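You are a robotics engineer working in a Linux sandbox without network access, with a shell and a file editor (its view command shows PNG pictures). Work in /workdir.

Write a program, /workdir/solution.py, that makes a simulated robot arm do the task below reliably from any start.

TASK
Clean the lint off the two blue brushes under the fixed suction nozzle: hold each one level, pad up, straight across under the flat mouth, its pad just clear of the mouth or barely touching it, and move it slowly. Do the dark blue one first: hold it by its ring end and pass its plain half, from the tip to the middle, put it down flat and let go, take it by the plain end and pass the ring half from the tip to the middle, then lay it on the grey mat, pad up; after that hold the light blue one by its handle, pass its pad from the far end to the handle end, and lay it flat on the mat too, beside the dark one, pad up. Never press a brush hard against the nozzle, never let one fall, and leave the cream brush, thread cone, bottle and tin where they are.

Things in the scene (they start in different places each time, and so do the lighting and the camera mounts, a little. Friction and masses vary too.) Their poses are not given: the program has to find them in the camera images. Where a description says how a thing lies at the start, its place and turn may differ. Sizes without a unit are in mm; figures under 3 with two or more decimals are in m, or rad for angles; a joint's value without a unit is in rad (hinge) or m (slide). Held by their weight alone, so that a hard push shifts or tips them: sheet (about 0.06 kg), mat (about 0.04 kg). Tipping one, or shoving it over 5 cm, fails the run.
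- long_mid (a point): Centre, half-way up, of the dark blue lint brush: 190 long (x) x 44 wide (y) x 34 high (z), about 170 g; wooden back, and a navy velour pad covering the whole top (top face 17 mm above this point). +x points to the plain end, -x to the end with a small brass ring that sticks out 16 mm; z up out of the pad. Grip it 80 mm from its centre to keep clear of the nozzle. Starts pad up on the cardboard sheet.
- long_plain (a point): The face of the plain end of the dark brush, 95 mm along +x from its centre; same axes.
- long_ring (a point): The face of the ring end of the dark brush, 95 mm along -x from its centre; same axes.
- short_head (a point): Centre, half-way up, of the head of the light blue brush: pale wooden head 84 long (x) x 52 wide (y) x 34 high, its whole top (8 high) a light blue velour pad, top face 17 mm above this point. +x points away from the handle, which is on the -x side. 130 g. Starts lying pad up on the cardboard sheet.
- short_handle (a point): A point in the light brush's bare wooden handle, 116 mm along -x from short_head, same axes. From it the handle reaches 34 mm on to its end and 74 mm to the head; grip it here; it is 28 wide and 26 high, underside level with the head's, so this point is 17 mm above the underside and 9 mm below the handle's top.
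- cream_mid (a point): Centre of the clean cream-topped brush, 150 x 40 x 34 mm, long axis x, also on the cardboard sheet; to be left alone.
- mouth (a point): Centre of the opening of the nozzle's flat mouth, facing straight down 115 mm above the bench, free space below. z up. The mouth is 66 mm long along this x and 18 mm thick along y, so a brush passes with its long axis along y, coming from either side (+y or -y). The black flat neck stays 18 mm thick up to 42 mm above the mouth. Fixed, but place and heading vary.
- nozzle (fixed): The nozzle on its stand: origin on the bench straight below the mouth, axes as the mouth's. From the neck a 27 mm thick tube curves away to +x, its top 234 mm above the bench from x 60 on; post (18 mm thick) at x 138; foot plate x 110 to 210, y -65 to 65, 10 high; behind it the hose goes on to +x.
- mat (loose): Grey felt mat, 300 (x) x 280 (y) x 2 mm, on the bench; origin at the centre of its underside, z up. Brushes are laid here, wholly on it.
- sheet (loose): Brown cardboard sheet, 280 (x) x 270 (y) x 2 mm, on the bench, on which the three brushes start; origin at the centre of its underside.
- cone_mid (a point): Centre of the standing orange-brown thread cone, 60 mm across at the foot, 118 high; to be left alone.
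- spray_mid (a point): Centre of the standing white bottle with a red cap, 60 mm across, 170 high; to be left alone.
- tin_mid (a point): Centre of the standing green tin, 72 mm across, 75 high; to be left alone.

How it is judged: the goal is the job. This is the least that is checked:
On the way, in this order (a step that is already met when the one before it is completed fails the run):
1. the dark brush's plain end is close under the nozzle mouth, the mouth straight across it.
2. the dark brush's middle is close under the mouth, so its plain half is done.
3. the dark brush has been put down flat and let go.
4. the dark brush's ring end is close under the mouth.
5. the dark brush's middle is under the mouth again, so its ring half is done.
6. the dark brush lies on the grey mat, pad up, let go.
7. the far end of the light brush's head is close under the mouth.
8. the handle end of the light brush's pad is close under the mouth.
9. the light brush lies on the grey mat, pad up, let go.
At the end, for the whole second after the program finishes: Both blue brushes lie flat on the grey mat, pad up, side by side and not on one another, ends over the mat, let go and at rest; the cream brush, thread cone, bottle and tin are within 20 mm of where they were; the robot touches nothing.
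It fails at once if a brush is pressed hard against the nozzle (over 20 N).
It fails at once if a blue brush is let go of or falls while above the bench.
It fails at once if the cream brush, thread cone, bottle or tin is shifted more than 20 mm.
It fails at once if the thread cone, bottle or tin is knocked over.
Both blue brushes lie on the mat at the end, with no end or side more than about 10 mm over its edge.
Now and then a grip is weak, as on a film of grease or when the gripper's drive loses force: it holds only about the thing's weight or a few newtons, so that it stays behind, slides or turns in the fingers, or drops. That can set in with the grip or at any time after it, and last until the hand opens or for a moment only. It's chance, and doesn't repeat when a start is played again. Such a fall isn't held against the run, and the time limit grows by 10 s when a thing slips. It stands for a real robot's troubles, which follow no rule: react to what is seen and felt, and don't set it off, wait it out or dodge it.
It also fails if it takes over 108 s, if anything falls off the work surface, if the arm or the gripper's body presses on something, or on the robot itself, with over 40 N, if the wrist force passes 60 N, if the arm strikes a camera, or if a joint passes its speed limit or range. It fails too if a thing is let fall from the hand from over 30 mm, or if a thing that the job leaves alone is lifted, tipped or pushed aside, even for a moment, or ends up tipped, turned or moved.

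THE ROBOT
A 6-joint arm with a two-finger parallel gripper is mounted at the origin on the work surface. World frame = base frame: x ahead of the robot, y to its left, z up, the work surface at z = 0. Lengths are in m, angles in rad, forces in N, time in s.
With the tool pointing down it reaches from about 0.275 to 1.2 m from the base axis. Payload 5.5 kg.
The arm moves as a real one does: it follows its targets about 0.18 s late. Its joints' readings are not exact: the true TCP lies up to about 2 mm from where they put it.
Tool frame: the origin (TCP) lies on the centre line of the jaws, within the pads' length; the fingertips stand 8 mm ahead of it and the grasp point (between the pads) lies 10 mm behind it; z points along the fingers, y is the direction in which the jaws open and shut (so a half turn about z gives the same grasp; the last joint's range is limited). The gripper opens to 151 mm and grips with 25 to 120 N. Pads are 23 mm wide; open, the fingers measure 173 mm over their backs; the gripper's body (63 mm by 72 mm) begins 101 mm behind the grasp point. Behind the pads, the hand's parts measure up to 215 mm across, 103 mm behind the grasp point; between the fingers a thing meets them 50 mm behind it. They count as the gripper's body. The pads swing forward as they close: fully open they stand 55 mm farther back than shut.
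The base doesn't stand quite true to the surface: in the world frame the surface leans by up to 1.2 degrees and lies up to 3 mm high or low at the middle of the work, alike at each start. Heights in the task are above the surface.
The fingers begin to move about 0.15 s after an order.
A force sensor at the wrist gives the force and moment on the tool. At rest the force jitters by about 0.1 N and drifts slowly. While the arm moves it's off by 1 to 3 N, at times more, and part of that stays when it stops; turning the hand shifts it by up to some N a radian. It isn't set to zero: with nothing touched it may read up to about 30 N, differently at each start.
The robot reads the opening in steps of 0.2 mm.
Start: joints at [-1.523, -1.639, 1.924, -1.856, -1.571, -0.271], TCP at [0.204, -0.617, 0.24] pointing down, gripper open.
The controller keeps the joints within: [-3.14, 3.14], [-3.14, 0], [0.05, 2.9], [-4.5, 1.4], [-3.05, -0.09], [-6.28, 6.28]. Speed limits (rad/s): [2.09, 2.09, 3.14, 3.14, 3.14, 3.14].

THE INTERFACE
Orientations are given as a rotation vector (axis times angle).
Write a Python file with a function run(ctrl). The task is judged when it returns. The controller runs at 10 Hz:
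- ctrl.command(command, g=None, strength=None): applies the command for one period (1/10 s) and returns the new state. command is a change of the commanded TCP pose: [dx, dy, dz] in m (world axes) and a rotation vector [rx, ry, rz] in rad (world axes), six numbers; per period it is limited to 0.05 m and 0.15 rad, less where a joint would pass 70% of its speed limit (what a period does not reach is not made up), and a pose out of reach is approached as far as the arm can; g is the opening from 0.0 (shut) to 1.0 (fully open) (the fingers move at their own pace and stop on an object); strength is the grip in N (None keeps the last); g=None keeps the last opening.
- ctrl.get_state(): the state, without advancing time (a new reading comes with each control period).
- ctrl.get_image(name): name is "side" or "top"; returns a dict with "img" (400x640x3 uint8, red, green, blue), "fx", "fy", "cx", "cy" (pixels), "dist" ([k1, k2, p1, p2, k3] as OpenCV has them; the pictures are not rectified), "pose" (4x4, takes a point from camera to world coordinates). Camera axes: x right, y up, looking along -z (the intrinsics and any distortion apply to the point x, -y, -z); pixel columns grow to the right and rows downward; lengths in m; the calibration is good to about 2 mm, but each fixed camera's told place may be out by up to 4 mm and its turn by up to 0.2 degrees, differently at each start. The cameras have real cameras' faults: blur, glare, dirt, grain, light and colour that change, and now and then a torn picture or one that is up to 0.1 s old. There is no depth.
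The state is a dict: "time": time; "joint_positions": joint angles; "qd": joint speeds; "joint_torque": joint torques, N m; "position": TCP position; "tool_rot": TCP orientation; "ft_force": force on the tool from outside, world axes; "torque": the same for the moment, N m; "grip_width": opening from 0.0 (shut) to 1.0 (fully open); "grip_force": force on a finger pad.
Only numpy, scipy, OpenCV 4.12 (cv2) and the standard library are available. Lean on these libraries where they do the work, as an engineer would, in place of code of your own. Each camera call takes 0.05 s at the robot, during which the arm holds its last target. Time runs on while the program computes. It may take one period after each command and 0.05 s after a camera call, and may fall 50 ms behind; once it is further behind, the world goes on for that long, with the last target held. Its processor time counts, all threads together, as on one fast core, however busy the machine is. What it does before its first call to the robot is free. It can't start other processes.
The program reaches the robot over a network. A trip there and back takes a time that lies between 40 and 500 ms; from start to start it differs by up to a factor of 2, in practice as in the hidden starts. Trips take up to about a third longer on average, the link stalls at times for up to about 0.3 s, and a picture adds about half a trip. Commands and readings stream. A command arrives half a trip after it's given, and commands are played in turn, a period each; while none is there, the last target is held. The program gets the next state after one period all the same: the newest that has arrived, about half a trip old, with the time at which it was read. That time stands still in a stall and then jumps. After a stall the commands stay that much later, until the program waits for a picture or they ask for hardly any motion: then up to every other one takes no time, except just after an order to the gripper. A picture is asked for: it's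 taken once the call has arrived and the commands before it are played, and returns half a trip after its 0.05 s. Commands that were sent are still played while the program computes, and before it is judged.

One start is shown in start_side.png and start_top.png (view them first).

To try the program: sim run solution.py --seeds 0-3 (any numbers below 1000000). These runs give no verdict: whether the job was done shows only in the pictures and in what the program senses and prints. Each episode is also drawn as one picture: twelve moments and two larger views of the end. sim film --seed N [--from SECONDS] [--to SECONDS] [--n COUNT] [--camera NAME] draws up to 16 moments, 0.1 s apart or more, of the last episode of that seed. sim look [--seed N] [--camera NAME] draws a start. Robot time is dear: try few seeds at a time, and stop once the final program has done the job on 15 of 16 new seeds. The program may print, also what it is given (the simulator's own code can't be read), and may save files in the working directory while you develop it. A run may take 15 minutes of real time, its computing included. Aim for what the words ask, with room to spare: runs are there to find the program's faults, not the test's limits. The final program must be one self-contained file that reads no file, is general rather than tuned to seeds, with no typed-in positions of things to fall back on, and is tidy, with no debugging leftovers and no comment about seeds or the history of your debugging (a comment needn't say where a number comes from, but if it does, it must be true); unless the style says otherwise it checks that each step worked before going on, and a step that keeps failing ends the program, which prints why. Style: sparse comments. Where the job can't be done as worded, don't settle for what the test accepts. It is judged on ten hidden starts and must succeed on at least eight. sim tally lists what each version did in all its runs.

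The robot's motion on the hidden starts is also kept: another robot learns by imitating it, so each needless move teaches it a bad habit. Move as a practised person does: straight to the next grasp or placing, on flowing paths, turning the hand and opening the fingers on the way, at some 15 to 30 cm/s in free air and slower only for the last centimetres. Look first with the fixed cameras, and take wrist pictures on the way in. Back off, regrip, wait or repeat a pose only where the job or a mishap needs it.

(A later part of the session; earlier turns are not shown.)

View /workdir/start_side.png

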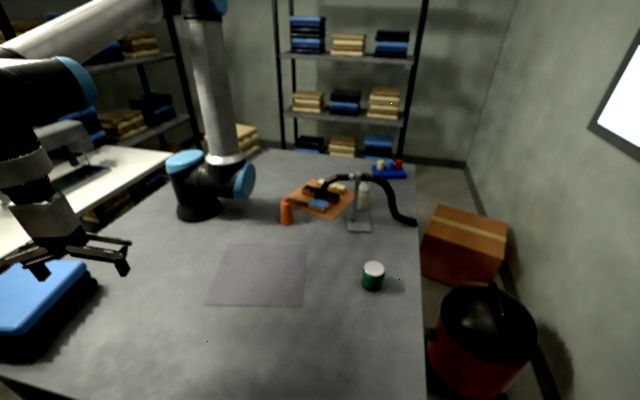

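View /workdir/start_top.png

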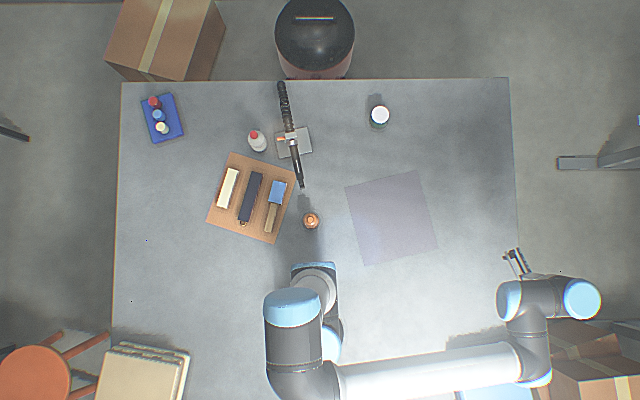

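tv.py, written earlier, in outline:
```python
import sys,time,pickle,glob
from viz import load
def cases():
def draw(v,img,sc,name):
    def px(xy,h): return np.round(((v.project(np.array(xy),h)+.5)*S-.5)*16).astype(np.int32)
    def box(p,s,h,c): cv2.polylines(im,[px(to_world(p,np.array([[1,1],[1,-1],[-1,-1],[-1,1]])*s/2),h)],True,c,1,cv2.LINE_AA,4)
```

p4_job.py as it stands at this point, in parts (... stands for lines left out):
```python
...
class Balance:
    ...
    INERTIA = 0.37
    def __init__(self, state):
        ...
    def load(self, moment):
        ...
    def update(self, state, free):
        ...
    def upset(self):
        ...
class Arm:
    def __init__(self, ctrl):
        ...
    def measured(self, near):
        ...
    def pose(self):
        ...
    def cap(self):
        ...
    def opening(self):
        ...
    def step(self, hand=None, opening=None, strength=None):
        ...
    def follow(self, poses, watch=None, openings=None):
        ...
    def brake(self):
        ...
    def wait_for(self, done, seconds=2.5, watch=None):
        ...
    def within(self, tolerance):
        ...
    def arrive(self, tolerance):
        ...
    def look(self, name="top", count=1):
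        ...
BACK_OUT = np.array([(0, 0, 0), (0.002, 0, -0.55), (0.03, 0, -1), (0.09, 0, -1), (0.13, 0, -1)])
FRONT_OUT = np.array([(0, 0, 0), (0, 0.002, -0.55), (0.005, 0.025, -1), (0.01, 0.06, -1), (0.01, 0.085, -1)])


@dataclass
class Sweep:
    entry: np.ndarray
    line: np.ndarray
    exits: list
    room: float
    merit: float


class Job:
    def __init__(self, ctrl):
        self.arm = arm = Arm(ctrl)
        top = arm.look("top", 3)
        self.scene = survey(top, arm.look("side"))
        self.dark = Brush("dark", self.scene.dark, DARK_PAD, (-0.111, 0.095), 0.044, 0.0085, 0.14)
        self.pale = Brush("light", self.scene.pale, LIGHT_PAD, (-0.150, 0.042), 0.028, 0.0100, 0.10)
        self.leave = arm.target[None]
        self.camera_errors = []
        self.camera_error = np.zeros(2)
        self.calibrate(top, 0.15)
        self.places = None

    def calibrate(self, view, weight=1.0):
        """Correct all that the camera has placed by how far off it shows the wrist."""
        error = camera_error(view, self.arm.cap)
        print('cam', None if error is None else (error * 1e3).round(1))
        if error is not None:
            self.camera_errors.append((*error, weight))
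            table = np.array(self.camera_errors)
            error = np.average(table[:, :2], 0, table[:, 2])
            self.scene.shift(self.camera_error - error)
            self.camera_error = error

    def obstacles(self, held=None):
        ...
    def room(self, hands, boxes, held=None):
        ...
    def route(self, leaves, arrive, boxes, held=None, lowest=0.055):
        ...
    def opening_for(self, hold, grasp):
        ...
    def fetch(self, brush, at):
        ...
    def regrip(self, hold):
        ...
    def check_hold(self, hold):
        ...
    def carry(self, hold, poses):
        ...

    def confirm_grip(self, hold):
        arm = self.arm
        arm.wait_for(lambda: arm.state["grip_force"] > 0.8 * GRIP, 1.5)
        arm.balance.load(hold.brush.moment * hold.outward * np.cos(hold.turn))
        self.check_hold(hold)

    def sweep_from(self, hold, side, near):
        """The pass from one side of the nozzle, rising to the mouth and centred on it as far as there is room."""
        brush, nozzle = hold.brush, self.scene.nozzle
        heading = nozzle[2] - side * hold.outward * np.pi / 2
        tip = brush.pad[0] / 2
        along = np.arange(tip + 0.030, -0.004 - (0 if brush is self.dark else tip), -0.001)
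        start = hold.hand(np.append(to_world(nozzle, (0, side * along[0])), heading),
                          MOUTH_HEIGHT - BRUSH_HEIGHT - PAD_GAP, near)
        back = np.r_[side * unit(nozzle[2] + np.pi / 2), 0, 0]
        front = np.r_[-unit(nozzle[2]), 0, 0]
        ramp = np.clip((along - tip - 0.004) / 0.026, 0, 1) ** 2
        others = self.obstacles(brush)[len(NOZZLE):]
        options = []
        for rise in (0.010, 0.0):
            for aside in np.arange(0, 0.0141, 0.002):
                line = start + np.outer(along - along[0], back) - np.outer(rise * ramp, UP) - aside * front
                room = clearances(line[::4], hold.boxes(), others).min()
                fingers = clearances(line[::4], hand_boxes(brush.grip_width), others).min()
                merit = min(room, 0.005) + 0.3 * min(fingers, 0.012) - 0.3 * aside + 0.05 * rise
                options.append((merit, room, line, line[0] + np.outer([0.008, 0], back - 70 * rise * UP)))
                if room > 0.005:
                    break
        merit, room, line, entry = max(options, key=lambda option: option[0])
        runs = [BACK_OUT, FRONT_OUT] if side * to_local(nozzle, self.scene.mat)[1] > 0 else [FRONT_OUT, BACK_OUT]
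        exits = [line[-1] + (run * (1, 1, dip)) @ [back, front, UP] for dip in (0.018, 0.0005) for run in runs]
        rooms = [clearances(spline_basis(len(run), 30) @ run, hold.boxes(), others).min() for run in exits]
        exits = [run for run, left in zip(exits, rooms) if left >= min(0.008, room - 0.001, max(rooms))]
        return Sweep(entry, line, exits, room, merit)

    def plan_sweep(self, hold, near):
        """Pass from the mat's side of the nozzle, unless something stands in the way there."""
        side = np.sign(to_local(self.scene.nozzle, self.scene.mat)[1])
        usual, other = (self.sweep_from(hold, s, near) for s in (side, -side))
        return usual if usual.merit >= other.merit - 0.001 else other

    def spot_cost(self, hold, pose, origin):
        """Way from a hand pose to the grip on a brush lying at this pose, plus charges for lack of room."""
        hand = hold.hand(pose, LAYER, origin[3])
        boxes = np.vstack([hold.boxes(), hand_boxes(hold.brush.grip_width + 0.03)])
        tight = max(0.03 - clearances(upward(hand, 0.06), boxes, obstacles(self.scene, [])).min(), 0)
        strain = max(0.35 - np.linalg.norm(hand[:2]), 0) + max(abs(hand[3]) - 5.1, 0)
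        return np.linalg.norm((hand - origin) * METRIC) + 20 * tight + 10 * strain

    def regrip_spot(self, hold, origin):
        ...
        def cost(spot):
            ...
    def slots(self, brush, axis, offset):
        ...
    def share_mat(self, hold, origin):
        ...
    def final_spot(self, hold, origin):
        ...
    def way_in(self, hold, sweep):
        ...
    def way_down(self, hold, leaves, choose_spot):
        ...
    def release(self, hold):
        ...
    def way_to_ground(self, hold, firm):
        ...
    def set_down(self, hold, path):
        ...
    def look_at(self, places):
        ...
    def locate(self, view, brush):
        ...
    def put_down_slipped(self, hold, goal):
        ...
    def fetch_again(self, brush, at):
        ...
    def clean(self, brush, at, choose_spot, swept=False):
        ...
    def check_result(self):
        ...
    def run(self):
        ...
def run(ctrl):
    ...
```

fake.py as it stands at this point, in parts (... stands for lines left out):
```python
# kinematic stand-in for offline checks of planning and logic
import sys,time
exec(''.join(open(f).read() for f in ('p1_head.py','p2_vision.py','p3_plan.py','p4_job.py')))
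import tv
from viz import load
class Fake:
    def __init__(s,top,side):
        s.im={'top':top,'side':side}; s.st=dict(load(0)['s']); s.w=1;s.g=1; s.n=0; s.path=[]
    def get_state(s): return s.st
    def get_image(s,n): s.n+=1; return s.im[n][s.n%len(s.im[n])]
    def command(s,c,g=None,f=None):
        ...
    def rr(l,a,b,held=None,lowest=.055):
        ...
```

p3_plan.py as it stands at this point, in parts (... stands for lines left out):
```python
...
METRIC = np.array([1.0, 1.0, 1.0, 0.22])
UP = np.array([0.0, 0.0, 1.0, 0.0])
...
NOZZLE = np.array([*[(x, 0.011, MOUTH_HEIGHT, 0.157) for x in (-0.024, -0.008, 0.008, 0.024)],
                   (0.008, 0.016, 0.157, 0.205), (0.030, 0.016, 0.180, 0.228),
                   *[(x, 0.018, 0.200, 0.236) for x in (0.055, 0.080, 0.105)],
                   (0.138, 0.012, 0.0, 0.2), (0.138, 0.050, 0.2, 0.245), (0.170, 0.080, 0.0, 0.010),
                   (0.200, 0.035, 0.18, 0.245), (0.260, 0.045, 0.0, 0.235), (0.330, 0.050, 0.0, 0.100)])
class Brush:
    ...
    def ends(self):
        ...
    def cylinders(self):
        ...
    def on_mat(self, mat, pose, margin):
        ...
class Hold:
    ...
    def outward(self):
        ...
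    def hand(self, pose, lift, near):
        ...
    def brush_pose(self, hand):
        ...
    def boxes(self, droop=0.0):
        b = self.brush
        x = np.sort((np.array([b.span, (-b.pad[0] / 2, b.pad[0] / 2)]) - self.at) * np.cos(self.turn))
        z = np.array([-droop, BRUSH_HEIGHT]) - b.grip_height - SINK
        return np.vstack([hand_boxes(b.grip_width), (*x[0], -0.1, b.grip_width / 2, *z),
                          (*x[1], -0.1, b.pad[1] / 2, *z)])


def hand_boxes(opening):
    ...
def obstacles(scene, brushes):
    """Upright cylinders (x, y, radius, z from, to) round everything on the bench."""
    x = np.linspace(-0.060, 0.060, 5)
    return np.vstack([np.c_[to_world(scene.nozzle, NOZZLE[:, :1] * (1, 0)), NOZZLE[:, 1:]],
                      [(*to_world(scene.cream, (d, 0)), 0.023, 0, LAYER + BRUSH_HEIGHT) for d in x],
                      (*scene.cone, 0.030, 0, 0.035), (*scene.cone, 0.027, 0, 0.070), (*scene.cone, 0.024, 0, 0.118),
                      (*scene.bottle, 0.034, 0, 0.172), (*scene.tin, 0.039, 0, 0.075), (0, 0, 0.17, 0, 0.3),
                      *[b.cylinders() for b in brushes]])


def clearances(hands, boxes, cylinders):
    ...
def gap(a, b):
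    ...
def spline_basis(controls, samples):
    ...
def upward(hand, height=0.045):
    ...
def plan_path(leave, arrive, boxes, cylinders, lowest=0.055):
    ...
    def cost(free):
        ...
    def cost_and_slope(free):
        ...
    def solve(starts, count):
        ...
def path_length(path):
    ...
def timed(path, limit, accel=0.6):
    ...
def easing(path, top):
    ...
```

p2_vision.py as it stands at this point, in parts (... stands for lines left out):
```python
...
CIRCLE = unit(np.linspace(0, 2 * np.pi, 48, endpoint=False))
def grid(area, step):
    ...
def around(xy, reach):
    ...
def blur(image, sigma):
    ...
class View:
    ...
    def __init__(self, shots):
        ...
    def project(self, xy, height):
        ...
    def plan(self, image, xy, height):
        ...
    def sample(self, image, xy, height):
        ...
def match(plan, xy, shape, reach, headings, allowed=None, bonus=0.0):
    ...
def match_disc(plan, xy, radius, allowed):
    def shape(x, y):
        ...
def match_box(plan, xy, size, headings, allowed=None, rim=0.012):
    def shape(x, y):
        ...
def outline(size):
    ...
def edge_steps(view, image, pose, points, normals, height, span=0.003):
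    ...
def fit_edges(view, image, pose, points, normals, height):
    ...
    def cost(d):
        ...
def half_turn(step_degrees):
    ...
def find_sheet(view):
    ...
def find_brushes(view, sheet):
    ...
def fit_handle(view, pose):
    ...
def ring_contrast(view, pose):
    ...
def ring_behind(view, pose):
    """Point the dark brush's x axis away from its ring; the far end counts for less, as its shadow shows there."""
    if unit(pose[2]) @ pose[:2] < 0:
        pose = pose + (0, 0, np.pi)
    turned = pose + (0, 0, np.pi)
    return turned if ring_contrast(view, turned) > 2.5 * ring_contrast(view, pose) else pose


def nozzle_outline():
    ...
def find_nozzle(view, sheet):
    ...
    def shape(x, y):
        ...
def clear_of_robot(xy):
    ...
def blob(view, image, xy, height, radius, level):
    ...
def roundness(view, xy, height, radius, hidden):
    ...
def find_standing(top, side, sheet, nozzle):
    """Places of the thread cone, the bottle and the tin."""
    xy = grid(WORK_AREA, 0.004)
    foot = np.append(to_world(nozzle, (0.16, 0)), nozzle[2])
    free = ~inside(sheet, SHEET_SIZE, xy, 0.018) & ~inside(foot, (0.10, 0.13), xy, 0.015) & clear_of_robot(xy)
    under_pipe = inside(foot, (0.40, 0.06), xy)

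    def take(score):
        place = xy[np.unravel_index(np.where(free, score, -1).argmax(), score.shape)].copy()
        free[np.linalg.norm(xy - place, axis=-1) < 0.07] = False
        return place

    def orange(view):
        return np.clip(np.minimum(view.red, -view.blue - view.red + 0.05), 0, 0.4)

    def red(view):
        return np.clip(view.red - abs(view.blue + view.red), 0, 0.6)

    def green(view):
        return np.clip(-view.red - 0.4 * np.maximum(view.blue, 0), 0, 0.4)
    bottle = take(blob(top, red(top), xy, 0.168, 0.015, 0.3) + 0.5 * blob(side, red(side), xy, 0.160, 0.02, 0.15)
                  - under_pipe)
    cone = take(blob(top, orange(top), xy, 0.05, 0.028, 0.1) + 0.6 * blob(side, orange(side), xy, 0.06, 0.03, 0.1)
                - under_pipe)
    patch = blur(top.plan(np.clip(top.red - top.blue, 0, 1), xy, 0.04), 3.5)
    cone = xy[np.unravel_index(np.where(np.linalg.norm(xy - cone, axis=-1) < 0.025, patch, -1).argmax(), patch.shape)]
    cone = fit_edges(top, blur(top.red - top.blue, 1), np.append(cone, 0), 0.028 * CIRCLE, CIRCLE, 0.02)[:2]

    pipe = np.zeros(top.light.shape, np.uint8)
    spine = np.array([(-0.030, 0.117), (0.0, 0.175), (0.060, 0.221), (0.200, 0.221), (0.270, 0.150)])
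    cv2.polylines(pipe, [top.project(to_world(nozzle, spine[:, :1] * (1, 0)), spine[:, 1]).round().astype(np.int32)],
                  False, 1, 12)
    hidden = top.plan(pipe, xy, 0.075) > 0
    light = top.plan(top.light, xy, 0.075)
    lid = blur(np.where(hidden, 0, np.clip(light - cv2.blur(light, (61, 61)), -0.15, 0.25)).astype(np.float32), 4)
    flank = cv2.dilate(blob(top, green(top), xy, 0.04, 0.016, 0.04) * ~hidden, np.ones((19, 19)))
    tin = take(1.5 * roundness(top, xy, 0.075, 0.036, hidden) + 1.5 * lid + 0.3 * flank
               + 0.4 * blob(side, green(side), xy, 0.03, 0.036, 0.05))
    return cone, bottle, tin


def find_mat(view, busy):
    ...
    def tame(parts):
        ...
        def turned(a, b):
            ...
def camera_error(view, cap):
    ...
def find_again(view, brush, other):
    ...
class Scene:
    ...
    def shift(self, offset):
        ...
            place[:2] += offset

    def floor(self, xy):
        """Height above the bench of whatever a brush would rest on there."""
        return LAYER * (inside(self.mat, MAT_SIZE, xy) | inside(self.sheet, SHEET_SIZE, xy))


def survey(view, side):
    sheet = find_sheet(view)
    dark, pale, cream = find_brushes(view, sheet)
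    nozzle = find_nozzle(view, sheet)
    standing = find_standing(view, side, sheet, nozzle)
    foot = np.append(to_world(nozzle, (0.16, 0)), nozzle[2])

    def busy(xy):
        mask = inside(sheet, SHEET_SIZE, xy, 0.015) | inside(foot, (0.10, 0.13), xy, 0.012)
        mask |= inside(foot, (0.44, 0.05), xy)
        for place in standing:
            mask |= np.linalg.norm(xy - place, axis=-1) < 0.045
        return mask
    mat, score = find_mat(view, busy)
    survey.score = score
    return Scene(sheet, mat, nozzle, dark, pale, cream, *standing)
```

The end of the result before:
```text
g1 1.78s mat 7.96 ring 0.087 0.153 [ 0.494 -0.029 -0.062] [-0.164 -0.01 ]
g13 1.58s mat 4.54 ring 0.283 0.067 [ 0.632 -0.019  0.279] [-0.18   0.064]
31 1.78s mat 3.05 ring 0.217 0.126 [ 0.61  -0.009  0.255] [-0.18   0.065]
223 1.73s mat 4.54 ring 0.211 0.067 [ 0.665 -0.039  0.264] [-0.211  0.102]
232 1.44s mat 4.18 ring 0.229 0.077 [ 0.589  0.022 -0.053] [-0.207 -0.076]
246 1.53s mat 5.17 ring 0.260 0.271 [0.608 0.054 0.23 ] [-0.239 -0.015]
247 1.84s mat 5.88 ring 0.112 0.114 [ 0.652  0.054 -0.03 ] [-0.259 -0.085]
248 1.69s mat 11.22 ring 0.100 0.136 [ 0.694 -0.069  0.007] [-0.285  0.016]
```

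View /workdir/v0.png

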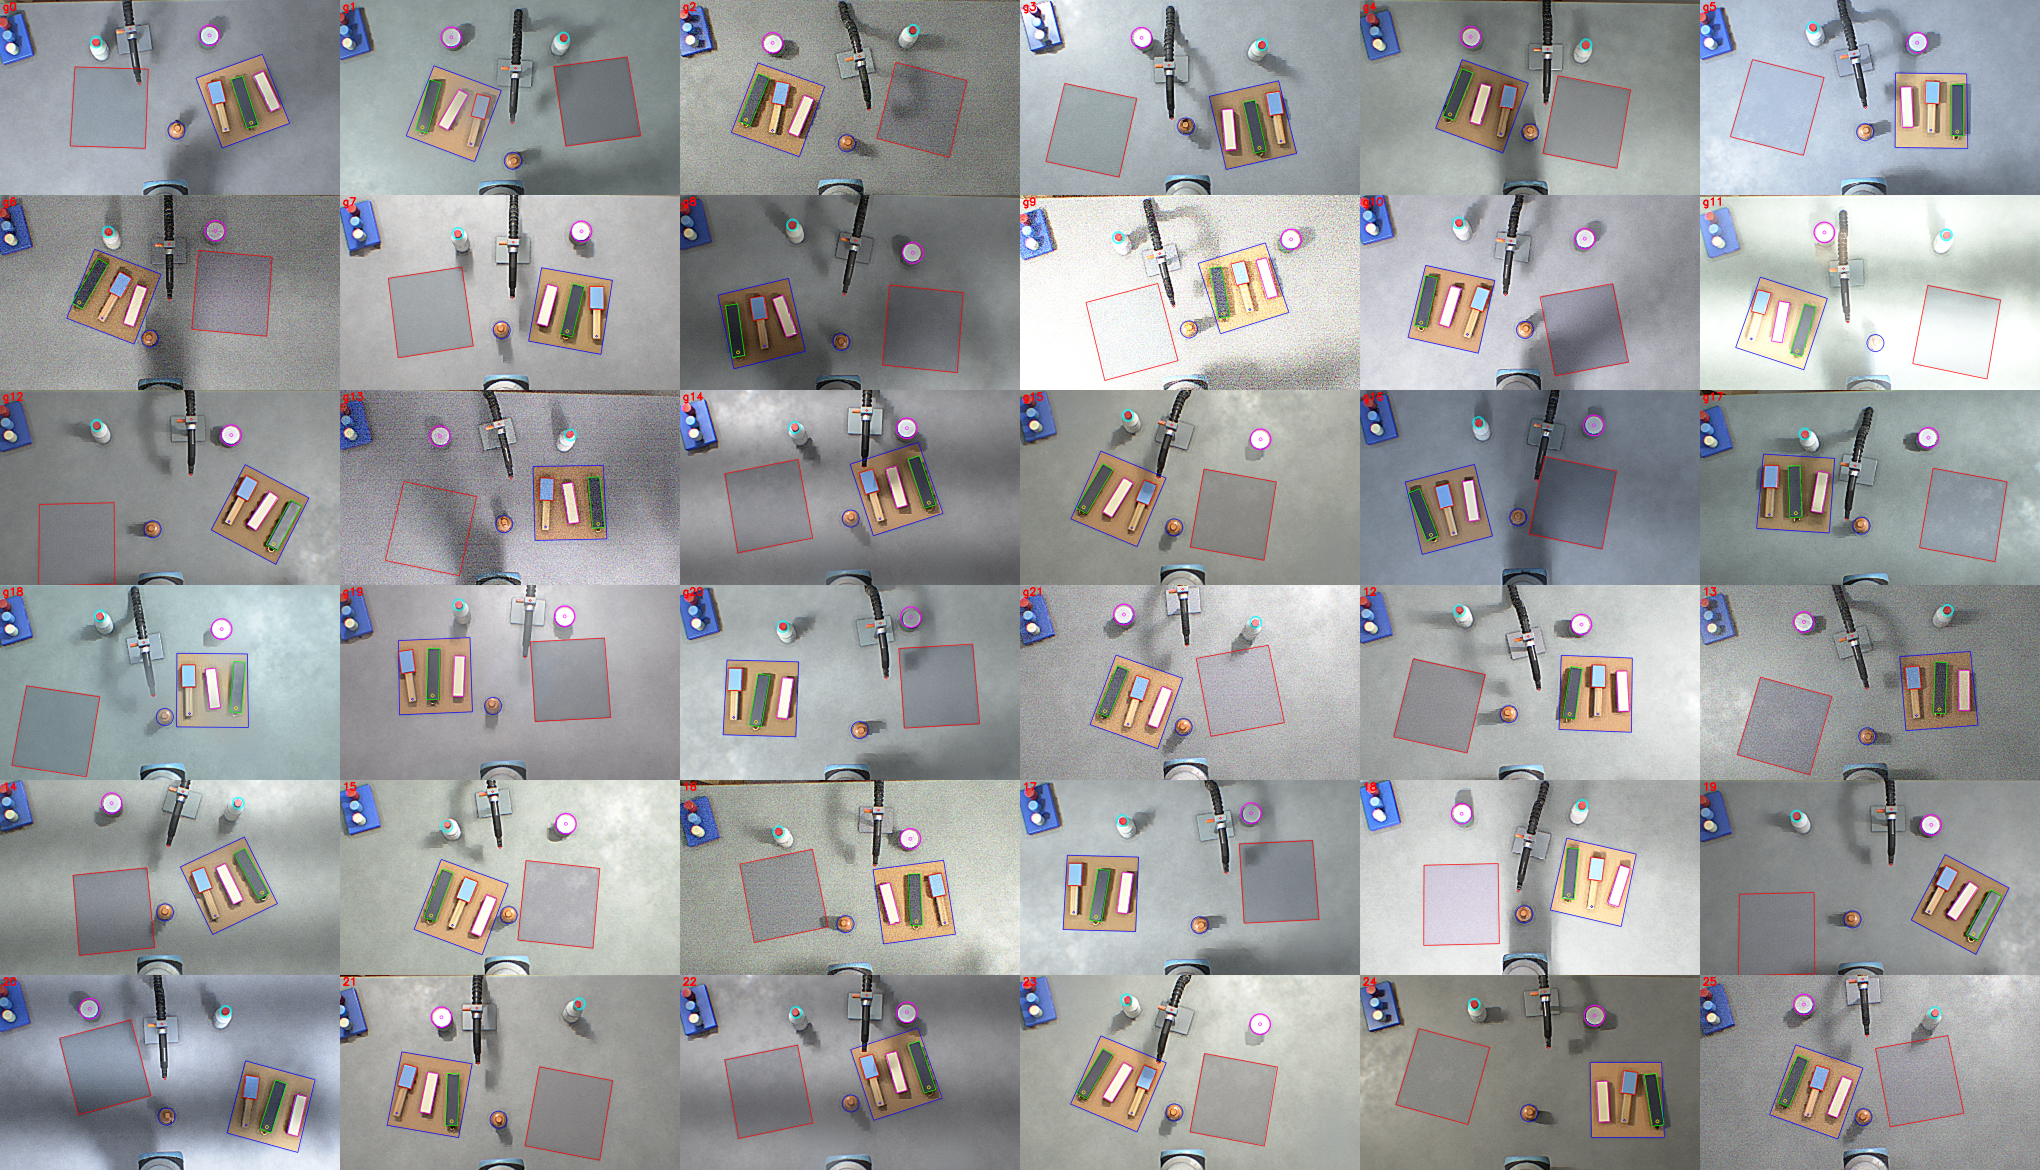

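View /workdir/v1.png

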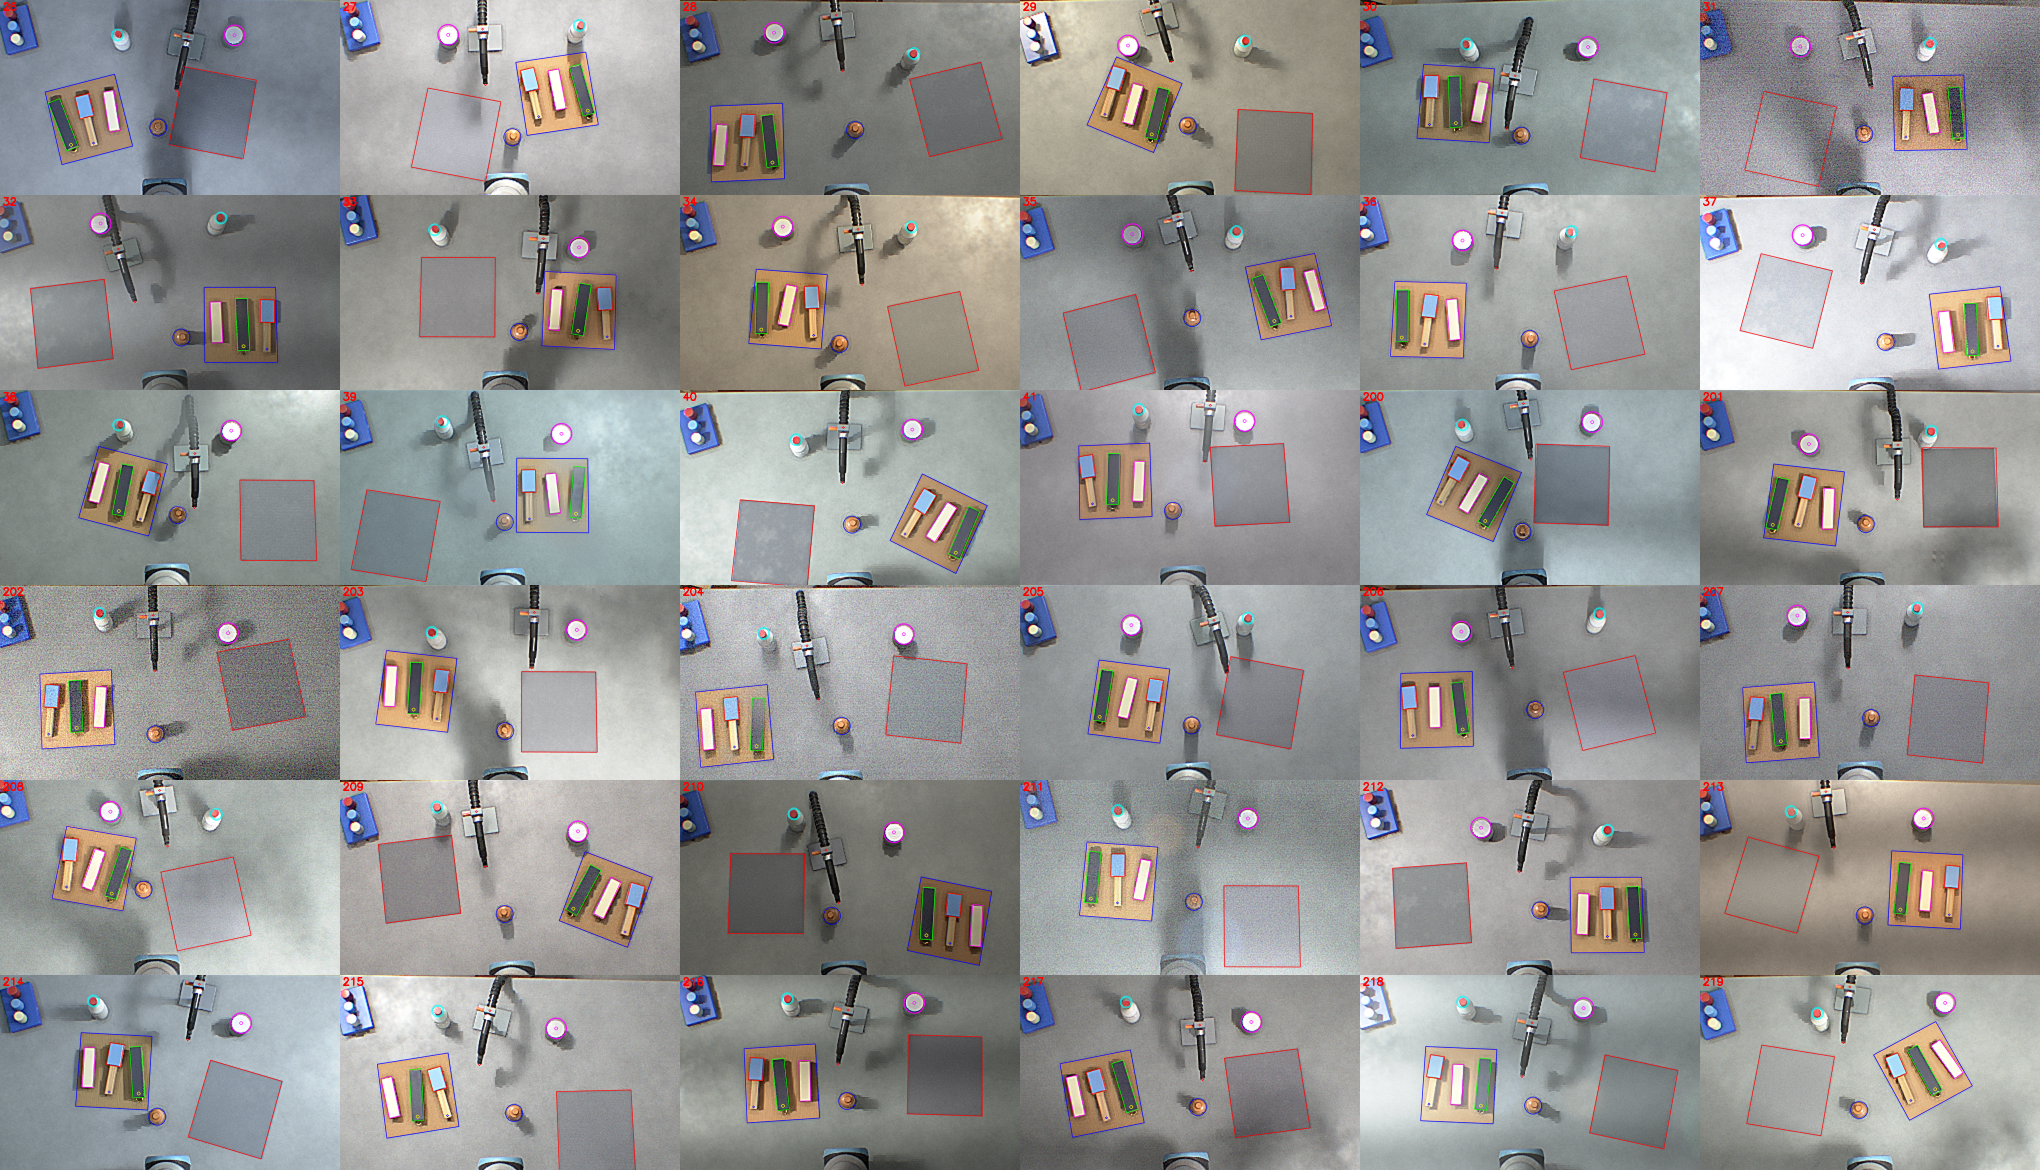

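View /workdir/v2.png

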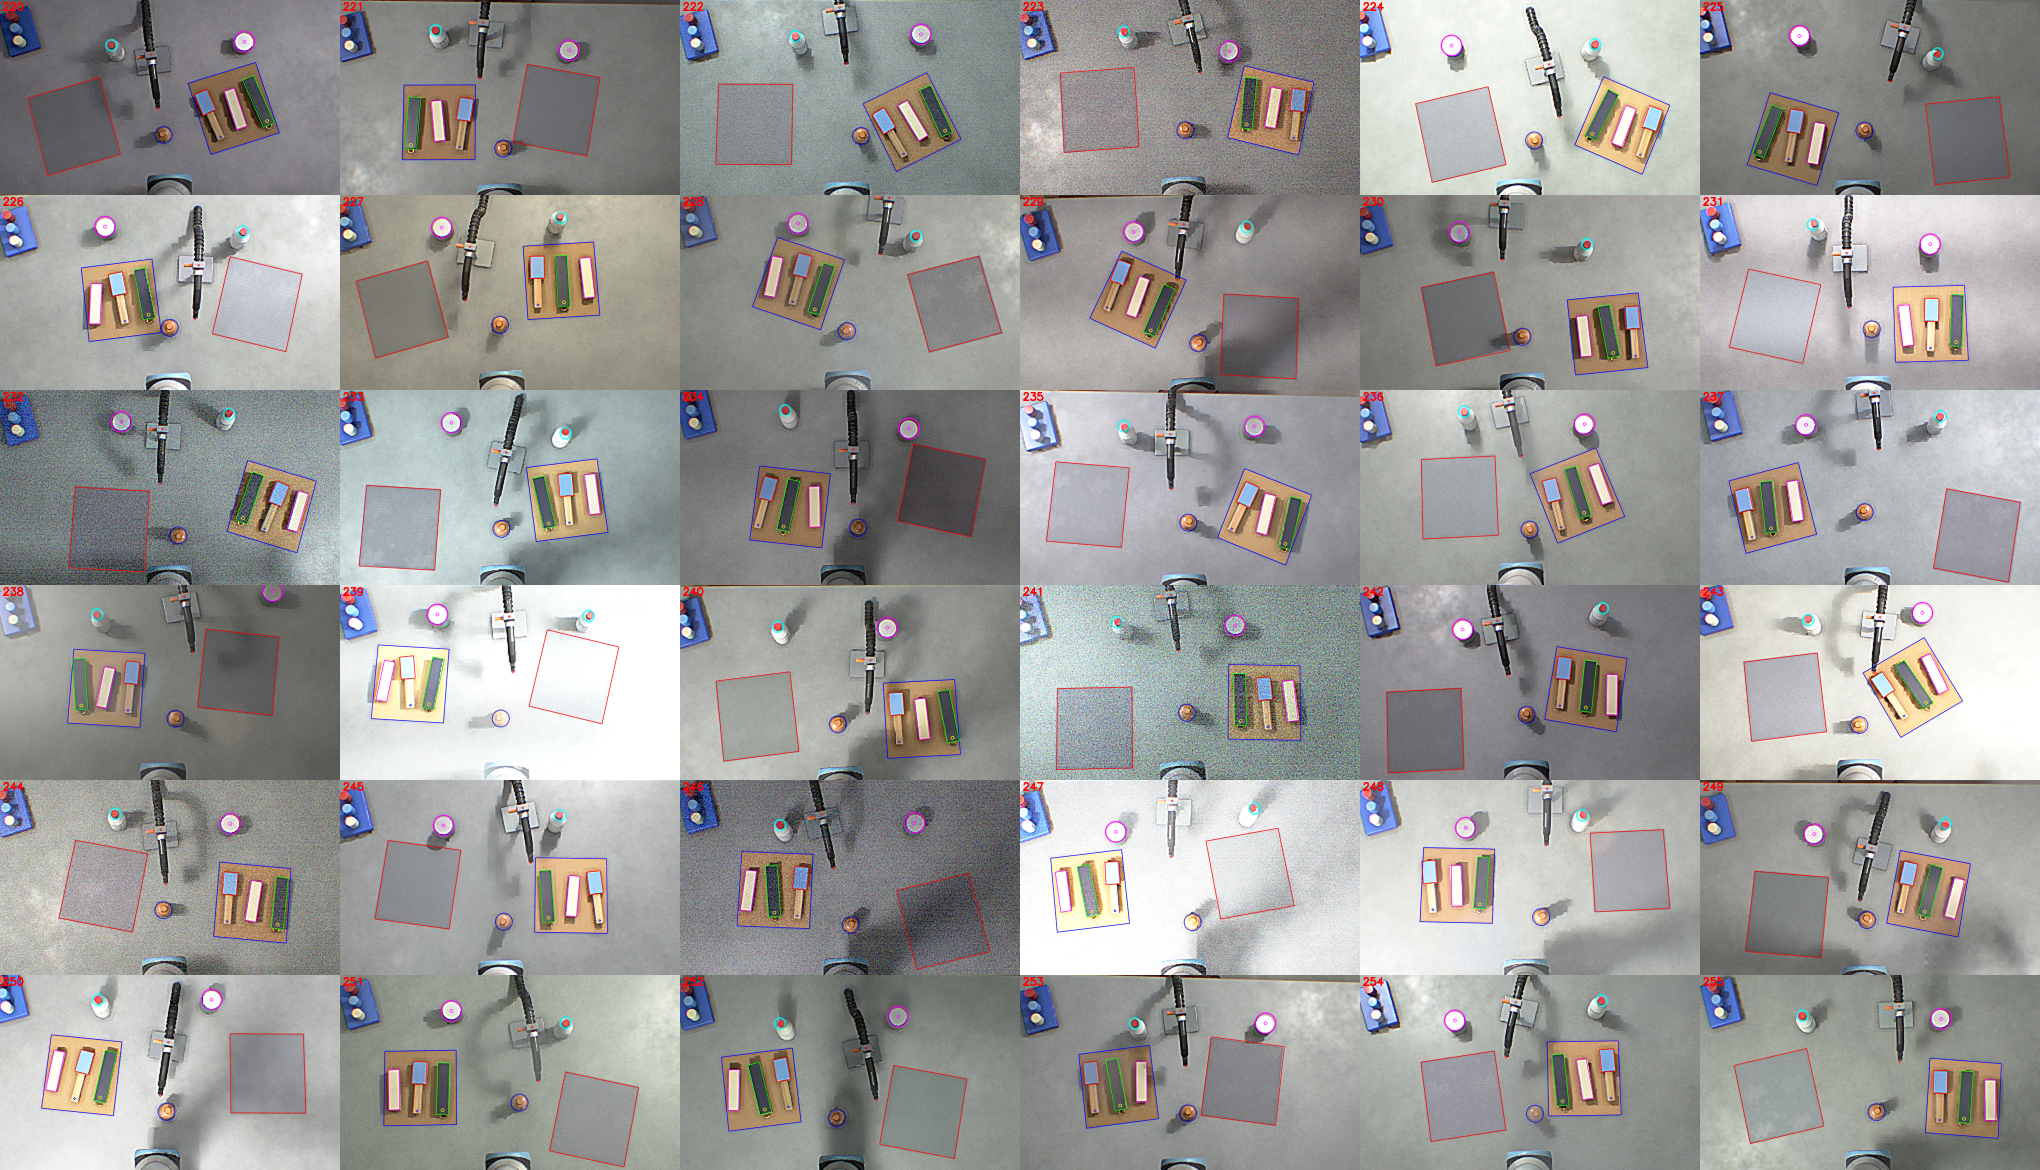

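```bash
cd /workdir; export OMP_NUM_THREADS=1; for g in "0 1 2" "3 4" "5 6 7" "8 9"; do (for k in $g; do python3 fake.py $k > f$k.txt 2>&1; done) & done; wait; cat f?.txt | sed 's/ at [-0-9.]*//g;s/| m [^|]*jump 0.00//g' | grep -E '!|FAIL|Error| -?0\.00[0-9]|0\.[23][0-9]?[],]|yaw -[3-9]| [3-9]\.[0-9]$' | sed 's/0\.0//g'
```

```text
g3 45.1s cpu 3.3 13 | S 10 | 24 | 03  | 16 | S 10 | 23 | 03  | 11 | S 06 | 24 | 03  maxh [8, 9, 8, 9, 0.1, 9] yaw -1.8 1.6
g17 51.4s cpu 3.2 08 | S 05 | 23 | 03  | 16 | S 05 | 20 | 03  | 13 | S 05 | 29 | 03  maxh [8, 9, 9, 0.14, 8, 9] yaw -2.1 1.4
g18 43.8s cpu 2.7 08 | S 44 | 17 | 19  | 16 | S 43 | 23 | 19  | 12 | S 57 | 17 | 19  maxh [0.17, 9, 8, 9, 0.17, 9] yaw -1.7 1.7
12 44.2s cpu 2.8 13 | S 14 | 25 | 03  | 16 | S 14 | 26 | 03  | 14 | S 15 | 25 | 03  maxh [0.16, 9, 8, 9, 0.17, 9] yaw -1.8 1.8
15 44.9s cpu 2.8 13 | S 03 | 24 | 19  | 16 | S 03 | 07 | 19  | 12 | S 03 | 24 | 19  maxh [0.15, 9, 0.11, 9, 0.17, 9] yaw -1.7 1.7
20 42.5s cpu 3.2 09 | S 98 | 20 | 19  | 16 | S 98 | 23 | 19  | 11 | S 53 | 20 | 19  maxh [0.17, 9, 8, 9, 8, 9] yaw -1.5 1.8
29 46.6s cpu 3.0 13 | S 09 | 26 | 19  | 16 | S 09 | 24 | 19  | 12 | S 18 | 25 | 19  maxh [8, 9, 9, 0.16, 9, 9] yaw -1.3 1.9
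30 50.9s cpu 3.1 10 | S 06 | 22 | 03  | 16 | S 06 | 24 | 03  | 15 | S 06 | 28 | 03  maxh [8, 0.11, 0.1, 0.15, 8, 0.11] yaw -1.9 1.4
35 44.5s cpu 3.3 07 | S 57 | 21 | 19  | 16 | S 42 | 23 | 19  | 13 | S 68 | 25 | 19  maxh [8, 9, 8, 9, 8, 9] yaw -1.3 1.9
36 46.1s cpu 3.3 13 | S 18 | 26 | 19  | 16 | S 07 | 24 | 19  | 13 | S 26 | 26 | 19  maxh [8, 9, 8, 9, 8, 9] yaw -1.7 1.8
38 45.7s cpu 3.1 13 | S 05 | 24 | 03  | 16 | S 05 | 24 | 03  | 12 | S 05 | 23 | 03  maxh [9, 9, 8, 9, 8, 9] yaw -1.6 1.6
210 45.4s cpu 2.8 13 | S 12 | 26 | 03  | 16 | S 12 | 24 | 03  | 13 | S 14 | 25 | 03  maxh [0.17, 9, 8, 9, 0.19, 9] yaw -1.6 1.8
219 3.5s cpu 2.0 13 | S -10 | FAIL there is no room to pass the dark brush under the nozzle maxh [] yaw -1.3 0.5
223 44.4s cpu 3.2 13 | S 03 | 23 | 03  | 16 | S 03 | 23 | 03  | 14 | S 04 | 24 | 03  maxh [8, 9, 8, 9, 0.16, 9] yaw -1.5 1.8
224 42.9s cpu 3.4 13 | S 15 | 22 | 09  | 16 | S 15 | 25 | 09  | 14 | S 16 | 21 | 09  maxh [0.19, 9, 8, 9, 0.18, 9] yaw -1.3 2.8
228 4.4s cpu 2.0 13 | S -14 | FAIL there is no room to pass the dark brush under the nozzle maxh [] yaw -1.3 -0.3
239 45.2s cpu 3.2 07 | S 61 | 24 | 19  | 16 | S 61 | 23 | 19  | 13 | S 40 | 23 | 19  maxh [8, 9, 8, 9, 0.14, 9] yaw -1.8 1.7
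240 45.0s cpu 2.8 13 | S 11 | 23 | 03  | 16 | S 11 | 24 | 03  | 11 | S 14 | 24 | 03  maxh [0.19, 9, 8, 9, 0.17, 9] yaw -1.6 1.7
241 44.1s cpu 2.9 13 | S 03 | 17 | 19  | 16 | S 03 | 19 | 19  | 12 | S 03 | 19 | 19  maxh [0.11, 9, 0.11, 9, 0.11, 9] yaw -1.5 1.7
248 45.2s cpu 3.0 12 | S 13 | 27 | 19  | 16 | S 06 | 26 | 19  | 12 | S 18 | 26 | 19  maxh [8, 9, 8, 9, 8, 9] yaw -1.6 1.6
258 43.2s cpu 2.9 07 | S 97 | 26 | 19  | 16 | S 89 | 23 | 19  | 15 | S 95 | 20 | 19  maxh [0.16, 9, 8, 9, 8, 9] yaw -1.6 1.6
x_29554 44.3s cpu 3.3 13 | S 03 | 28 | 03  | 16 | S 03 | 18 | 03  | 16 | S 03 | 24 | 03  maxh [9, 9, 9, 9, 9, 9] yaw -1.7 1.6
```

```bash
cd /workdir; cat > t5.py <<'E'
from tv import *
L=[]
for name,shots,sd in cases():
    if name in('219','228'):
        v=View(shots); sc=survey(v,View(sd)); print(name,{k:to_local(sc.nozzle,p).round(3) for k,p in vars(sc).items() if k in('bottle','tin','cone','mat')}); L.append(np.vstack([draw(v,shots[0]['img'],sc,name),cv2.resize(sd[0]['img'][130:325,200:540,::-1],None,fx=2,fy=2)]))
cv2.imwrite('m1.png',np.hstack(L))
E
python3 t5.py
```

View /workdir/m1.png

```text
219 {'mat': array([-0.221,  0.174]), 'cone': array([-0.257, -0.09 ]), 'bottle': array([0.046, 0.101]), 'tin': array([ 0.178, -0.344])}
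228 {'mat': array([-0.158, -0.305]), 'cone': array([-0.316,  0.08 ]), 'bottle': array([ 0.036, -0.113]), 'tin': array([0.047, 0.313])}
```

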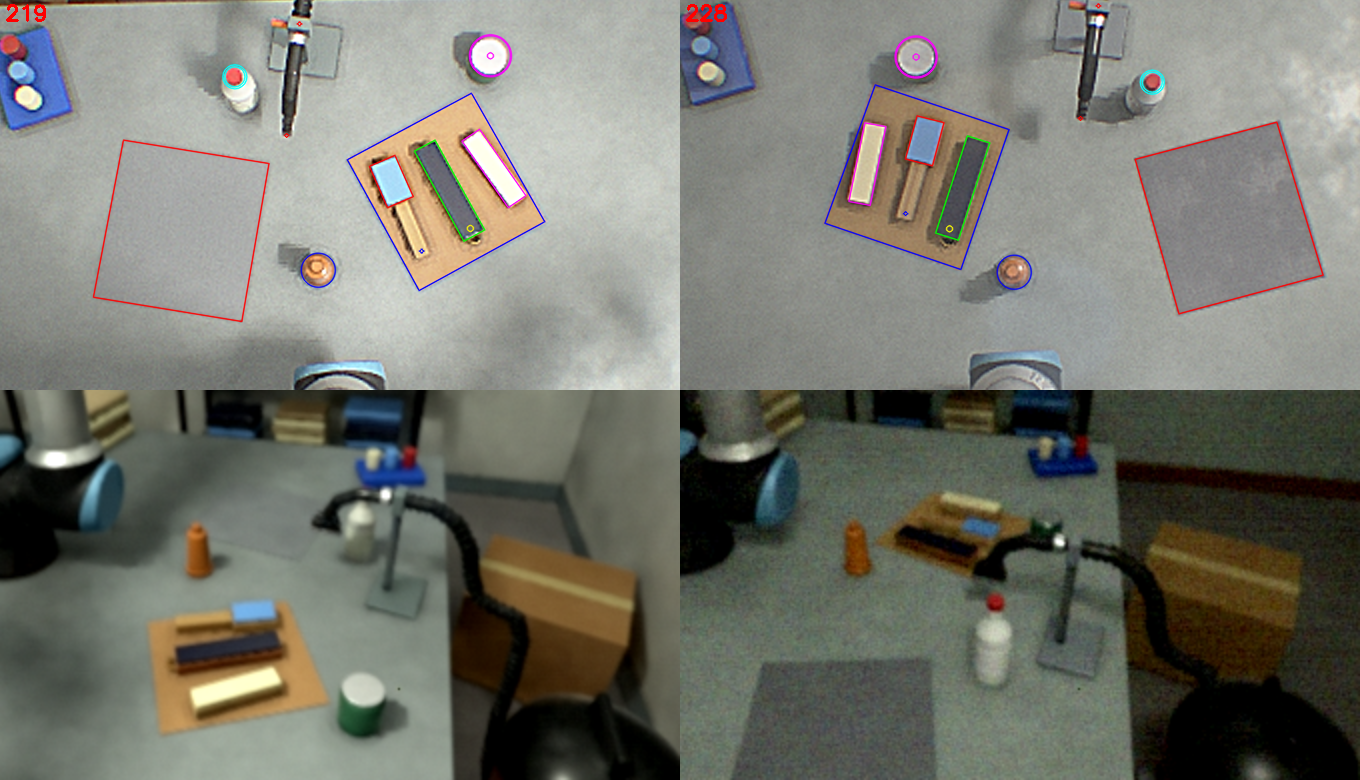

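```bash
cd /workdir; cat > ed.py <<'E'
s=open('p4_job.py').read()
a=s.index("    def sweep_from("); b=s.index("    def spot_cost")
s=s[:a]+'''    def sweep_line(self, hold, side, near, aside, skew, rise):
        """Hand poses that rise to the mouth from one side and pass the pad under it."""
        tip = hold.brush.pad[0] / 2
        along = np.arange(tip + 0.030, -0.004 - (0 if hold.brush is self.dark else tip), -0.001)
        mouth = np.append(to_world(self.scene.nozzle, (aside, 0)), self.scene.nozzle[2] + skew)
        centred = np.append(mouth[:2], mouth[2] - side * hold.outward * np.pi / 2)
        back = np.r_[side * unit(mouth[2] + np.pi / 2), 0, 0]
        ramp = np.clip((along - tip - 0.004) / 0.026, 0, 1) ** 2
        hand = hold.hand(centred, MOUTH_HEIGHT - BRUSH_HEIGHT - PAD_GAP, near)
        return hand + np.outer(along, back) - np.outer(rise * ramp, UP), back

    def plan_sweep(self, hold, near):
        """Pass centred and square from the mat's side, or as near to that as the things standing about allow."""
        mat_side = np.sign(to_local(self.scene.nozzle, self.scene.mat)[1])
        others = self.obstacles(hold.brush)[len(NOZZLE):]
        options = sorted((0.3 * np.hypot(aside, 0.1 * skew) + 0.0005 * (rise == 0) + 0.001 * (side != mat_side),
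                          side, aside, skew, rise)
                         for side in (-1, 1) for aside in np.arange(-6, 7) * 0.002
                         for skew in np.arange(-4, 5) * 0.025 for rise in (0.010, 0.0))
        best = None
        for charge, side, aside, skew, rise in options:
            if best and charge >= best[0]:
                break
            line, back = self.sweep_line(hold, side, near, aside, skew, rise)
            room = clearances(line[::-6], hold.boxes(), others).min()
            fingers = clearances(line[::-6], hand_boxes(hold.brush.grip_width), others).min()
            cost = charge + 2 * max(0.0034 - room, 0) + 0.4 * max(0.005 - room, 0) + 0.3 * max(0.012 - fingers, 0)
            if not best or cost < best[0]:
                best = cost, line, back, room, side, rise, aside, skew
        _, line, back, room, side, rise, aside, skew = best
        if aside or skew: print('aside', aside, 'skew', skew)
        axes = [back, np.r_[-unit(self.scene.nozzle[2]), 0, 0], UP]
        runs = [BACK_OUT, FRONT_OUT] if side == mat_side else [FRONT_OUT, BACK_OUT]
        exits = [line[-1] + (run * (1, 1, dip)) @ axes for dip in (0.018, 0.008, 0.0005) for run in runs]
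        rooms = [clearances(spline_basis(len(run), 30) @ run, hold.boxes(), others).min() for run in exits]
        exits = [run for run, left in zip(exits, rooms) if left >= min(0.006, room - 0.001, max(rooms))]
        return Sweep(line[0] + np.outer([0.008, 0], back - 70 * rise * UP), line, exits, room)

'''+s[b:]
s=s.replace("    room: float\n    merit: float\n","    room: float\n")
s=s.replace('''        top = arm.look("top", 3)
        self.scene = survey(top, arm.look("side"))
''','''        top, self.scene = self.first_look()
''')
s=s.replace('''    def calibrate(''','''    def first_look(self):
        try:
            top = self.arm.look("top", 3)
            return top, survey(top, self.arm.look("side"), 4.0)
        except Failure:
            top = self.arm.look("top", 7)
            return top, survey(top, self.arm.look("side", 2), 2.0)

    def calibrate(''')
open('p4_job.py','w').write(s)
s=open('p3_plan.py').read()
s=s.replace("(*x[0], -0.1, b.grip_width / 2, *z)","(*x[0], -0.1, 0.014, *z)").replace("(*scene.bottle, 0.034, 0, 0.172)","(*scene.bottle, 0.032, 0, 0.172)")
s=s.replace("(*scene.cone, 0.030, 0, 0.035), (*scene.cone, 0.027, 0, 0.070), (*scene.cone, 0.024, 0, 0.118),","*[(*scene.cone, radius, 0, top) for radius, top in ((0.030, 0.03), (0.028, 0.055), (0.026, 0.075), (0.024, 0.118))],")
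open('p3_plan.py','w').write(s)
s=open('p2_vision.py').read()
s=s.replace("def survey(view, side):","def survey(view, side, least_mat_score=2.0):").replace("    survey.score = score\n","    survey.score = score\n    if score < least_mat_score:\n        raise Failure(\"the mat is not to be seen\")\n")
s=s.replace("    cone = take(","    bottle = fit_edges(top, blur(top.red, 0.8), np.append(bottle, 0), 0.014 * CIRCLE, CIRCLE, 0.164)[:2]\n    cone = take(")
s=s.replace("> 2.5 * ring_contrast","> 3 * ring_contrast")
open('p2_vision.py','w').write(s)
E
python3 ed.py; export OMP_NUM_THREADS=1; for g in "0 1 2" "3 4" "5 6 7" "8 9"; do (for k in $g; do python3 fake.py $k > f$k.txt 2>&1; done) & done; wait; cat f?.txt | sed 's/ at [-0-9.]*//g;s/| m [^|]*jump 0.00//g' | grep -E 'aside|!|FAIL|Error| -?0\.00[0-6]|0\.[23][0-9]?[],]|yaw -[3-9]| [3-9]\.[0-9]$' | sed 's/0\.0//g;s/000000[0-9]*//g'
```

```text
g3 44.6s cpu 2.9 13 | S 09 | 24 | 08  | 16 | S 09 | 24 | 08  | 14 | S 05 | 26 | 03  maxh [0.1, 9, 8, 9, 0.11, 9] yaw -1.8 1.6
g14 43.4s cpu 2.7 13 | aside -02 skew 25 | S 12 | 25 | aside -02 skew 25 | 19  | 16 | aside -02 skew 25 | S 12 | 15 | 18  | 12 | S 18 | 23 | 18  maxh [0.11, 9, 8, 9, 8, 9] yaw -1.6 1.8
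g17 49.9s cpu 4.2 08 | aside 08 skew 5 | S 05 | 23 | aside 08 skew 5 | 03  | 16 | aside 08 skew 5 | S 05 | 24 | aside 12 skew 5 | 03  | 14 | aside 12 skew 5 | S 05 | 26 | 03  maxh [8, 9, 0.1, 0.12, 8, 9] yaw -1.9 1.4
14 44.9s cpu 3.0 13 | aside  skew 25 | S 12 | 25 | aside  skew 25 | 19  | 16 | aside  skew 25 | S 12 | 17 | 19  | 13 | S 22 | 29 | 19  maxh [8, 9, 8, 9, 8, 9] yaw -1.9 1.7
15 44.8s cpu 3.1 13 | S 03 | 24 | 19  | 16 | S 03 | 11 | 19  | 13 | S 03 | 24 | 19  maxh [0.17, 9, 0.11, 9, 0.17, 9] yaw -1.7 1.7
22 43.2s cpu 3.1 13 | aside -02 skew 25 | S 12 | 25 | aside -02 skew 25 | 19  | 16 | aside -02 skew 25 | S 12 | 16 | 19  | 12 | S 19 | 23 | 19  maxh [0.1, 9, 8, 9, 8, 9] yaw -1.6 1.8
29 48.3s cpu 3.1 13 | S 15 | 27 | 18  | 16 | S 15 | 20 | 12  | 11 | S 25 | 26 | 17  maxh [8, 9, 8, 0.1, 9, 9] yaw -1.3 3.1
30 50.2s cpu 3.8 10 | aside 06 skew 25 | S 05 | 22 | aside 06 skew 25 | 03  | 16 | aside 06 skew 25 | S 05 | 24 | aside 08 skew 5 | 03  | 15 | aside 08 skew 5 | S 04 | 27 | 03  maxh [8, 0.16, 0.1, 0.15, 8, 0.11] yaw -1.9 1.4
38 45.6s cpu 3.1 13 | S 05 | 24 | 03  | 16 | S 05 | 23 | aside 02 skew -25 | 03  | 15 | aside 02 skew -25 | S 04 | 22 | 03  maxh [9, 9, 8, 9, 8, 9] yaw -1.6 1.6
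210 44.8s cpu 2.8 13 | S 12 | 24 | 18  | 16 | S 12 | 24 | 18  | 15 | S 14 | 19 | 10  maxh [0.17, 9, 8, 9, 0.24, 9] yaw -1.6 1.8
219 39.7s cpu 3.5 13 | aside -06 skew 5 | S 04 | 28 | aside -06 skew 5 | 19  | 16 | aside -06 skew 5 | S 04 | 25 | aside -08 skew 5 | 19  | 15 | aside -08 skew 5 | S 05 | 40 | 19  maxh [8, 9, 8, 9, 8, 9] yaw -2.7 1.5
223 44.4s cpu 2.7 13 | S 03 | 25 | 03  | 16 | S 03 | 23 | 03  | 13 | S 04 | 24 | 10  maxh [8, 9, 8, 9, 0.16, 9] yaw -1.5 1.8
228 44.4s cpu 4.0 13 | aside -08 skew -75 | S 04 | 26 | aside -08 skew -75 | 19  | 16 | aside -08 skew -75 | S 04 | 25 | aside -08 skew -5 | 19  | 12 | aside -08 skew -5 | S 05 | 39 | 19  maxh [8, 9, 8, 9, 8, 9] yaw -1.8 1.8
240 45.0s cpu 3.0 13 | S 11 | 21 | 03  | 16 | S 11 | 24 | 03  | 12 | S 14 | 23 | 03  maxh [0.22, 9, 8, 9, 0.17, 9] yaw -1.6 1.7
241 44.5s cpu 3.0 13 | aside -02 skew 5 | S 12 | 27 | aside -02 skew 5 | 12  | 16 | aside -02 skew 5 | S 12 | 19 | aside -02 skew 5 | 12  | 11 | aside -02 skew 5 | S 12 | 29 | 13  maxh [8, 9, 8, 9, 8, 9] yaw -1.6 1.8
x_29554 44.3s cpu 2.9 13 | S 03 | 29 | 03  | 16 | S 03 | 21 | 03  | 16 | S 03 | 25 | 03  maxh [9, 9, 9, 9, 9, 9] yaw -1.7 1.6
```

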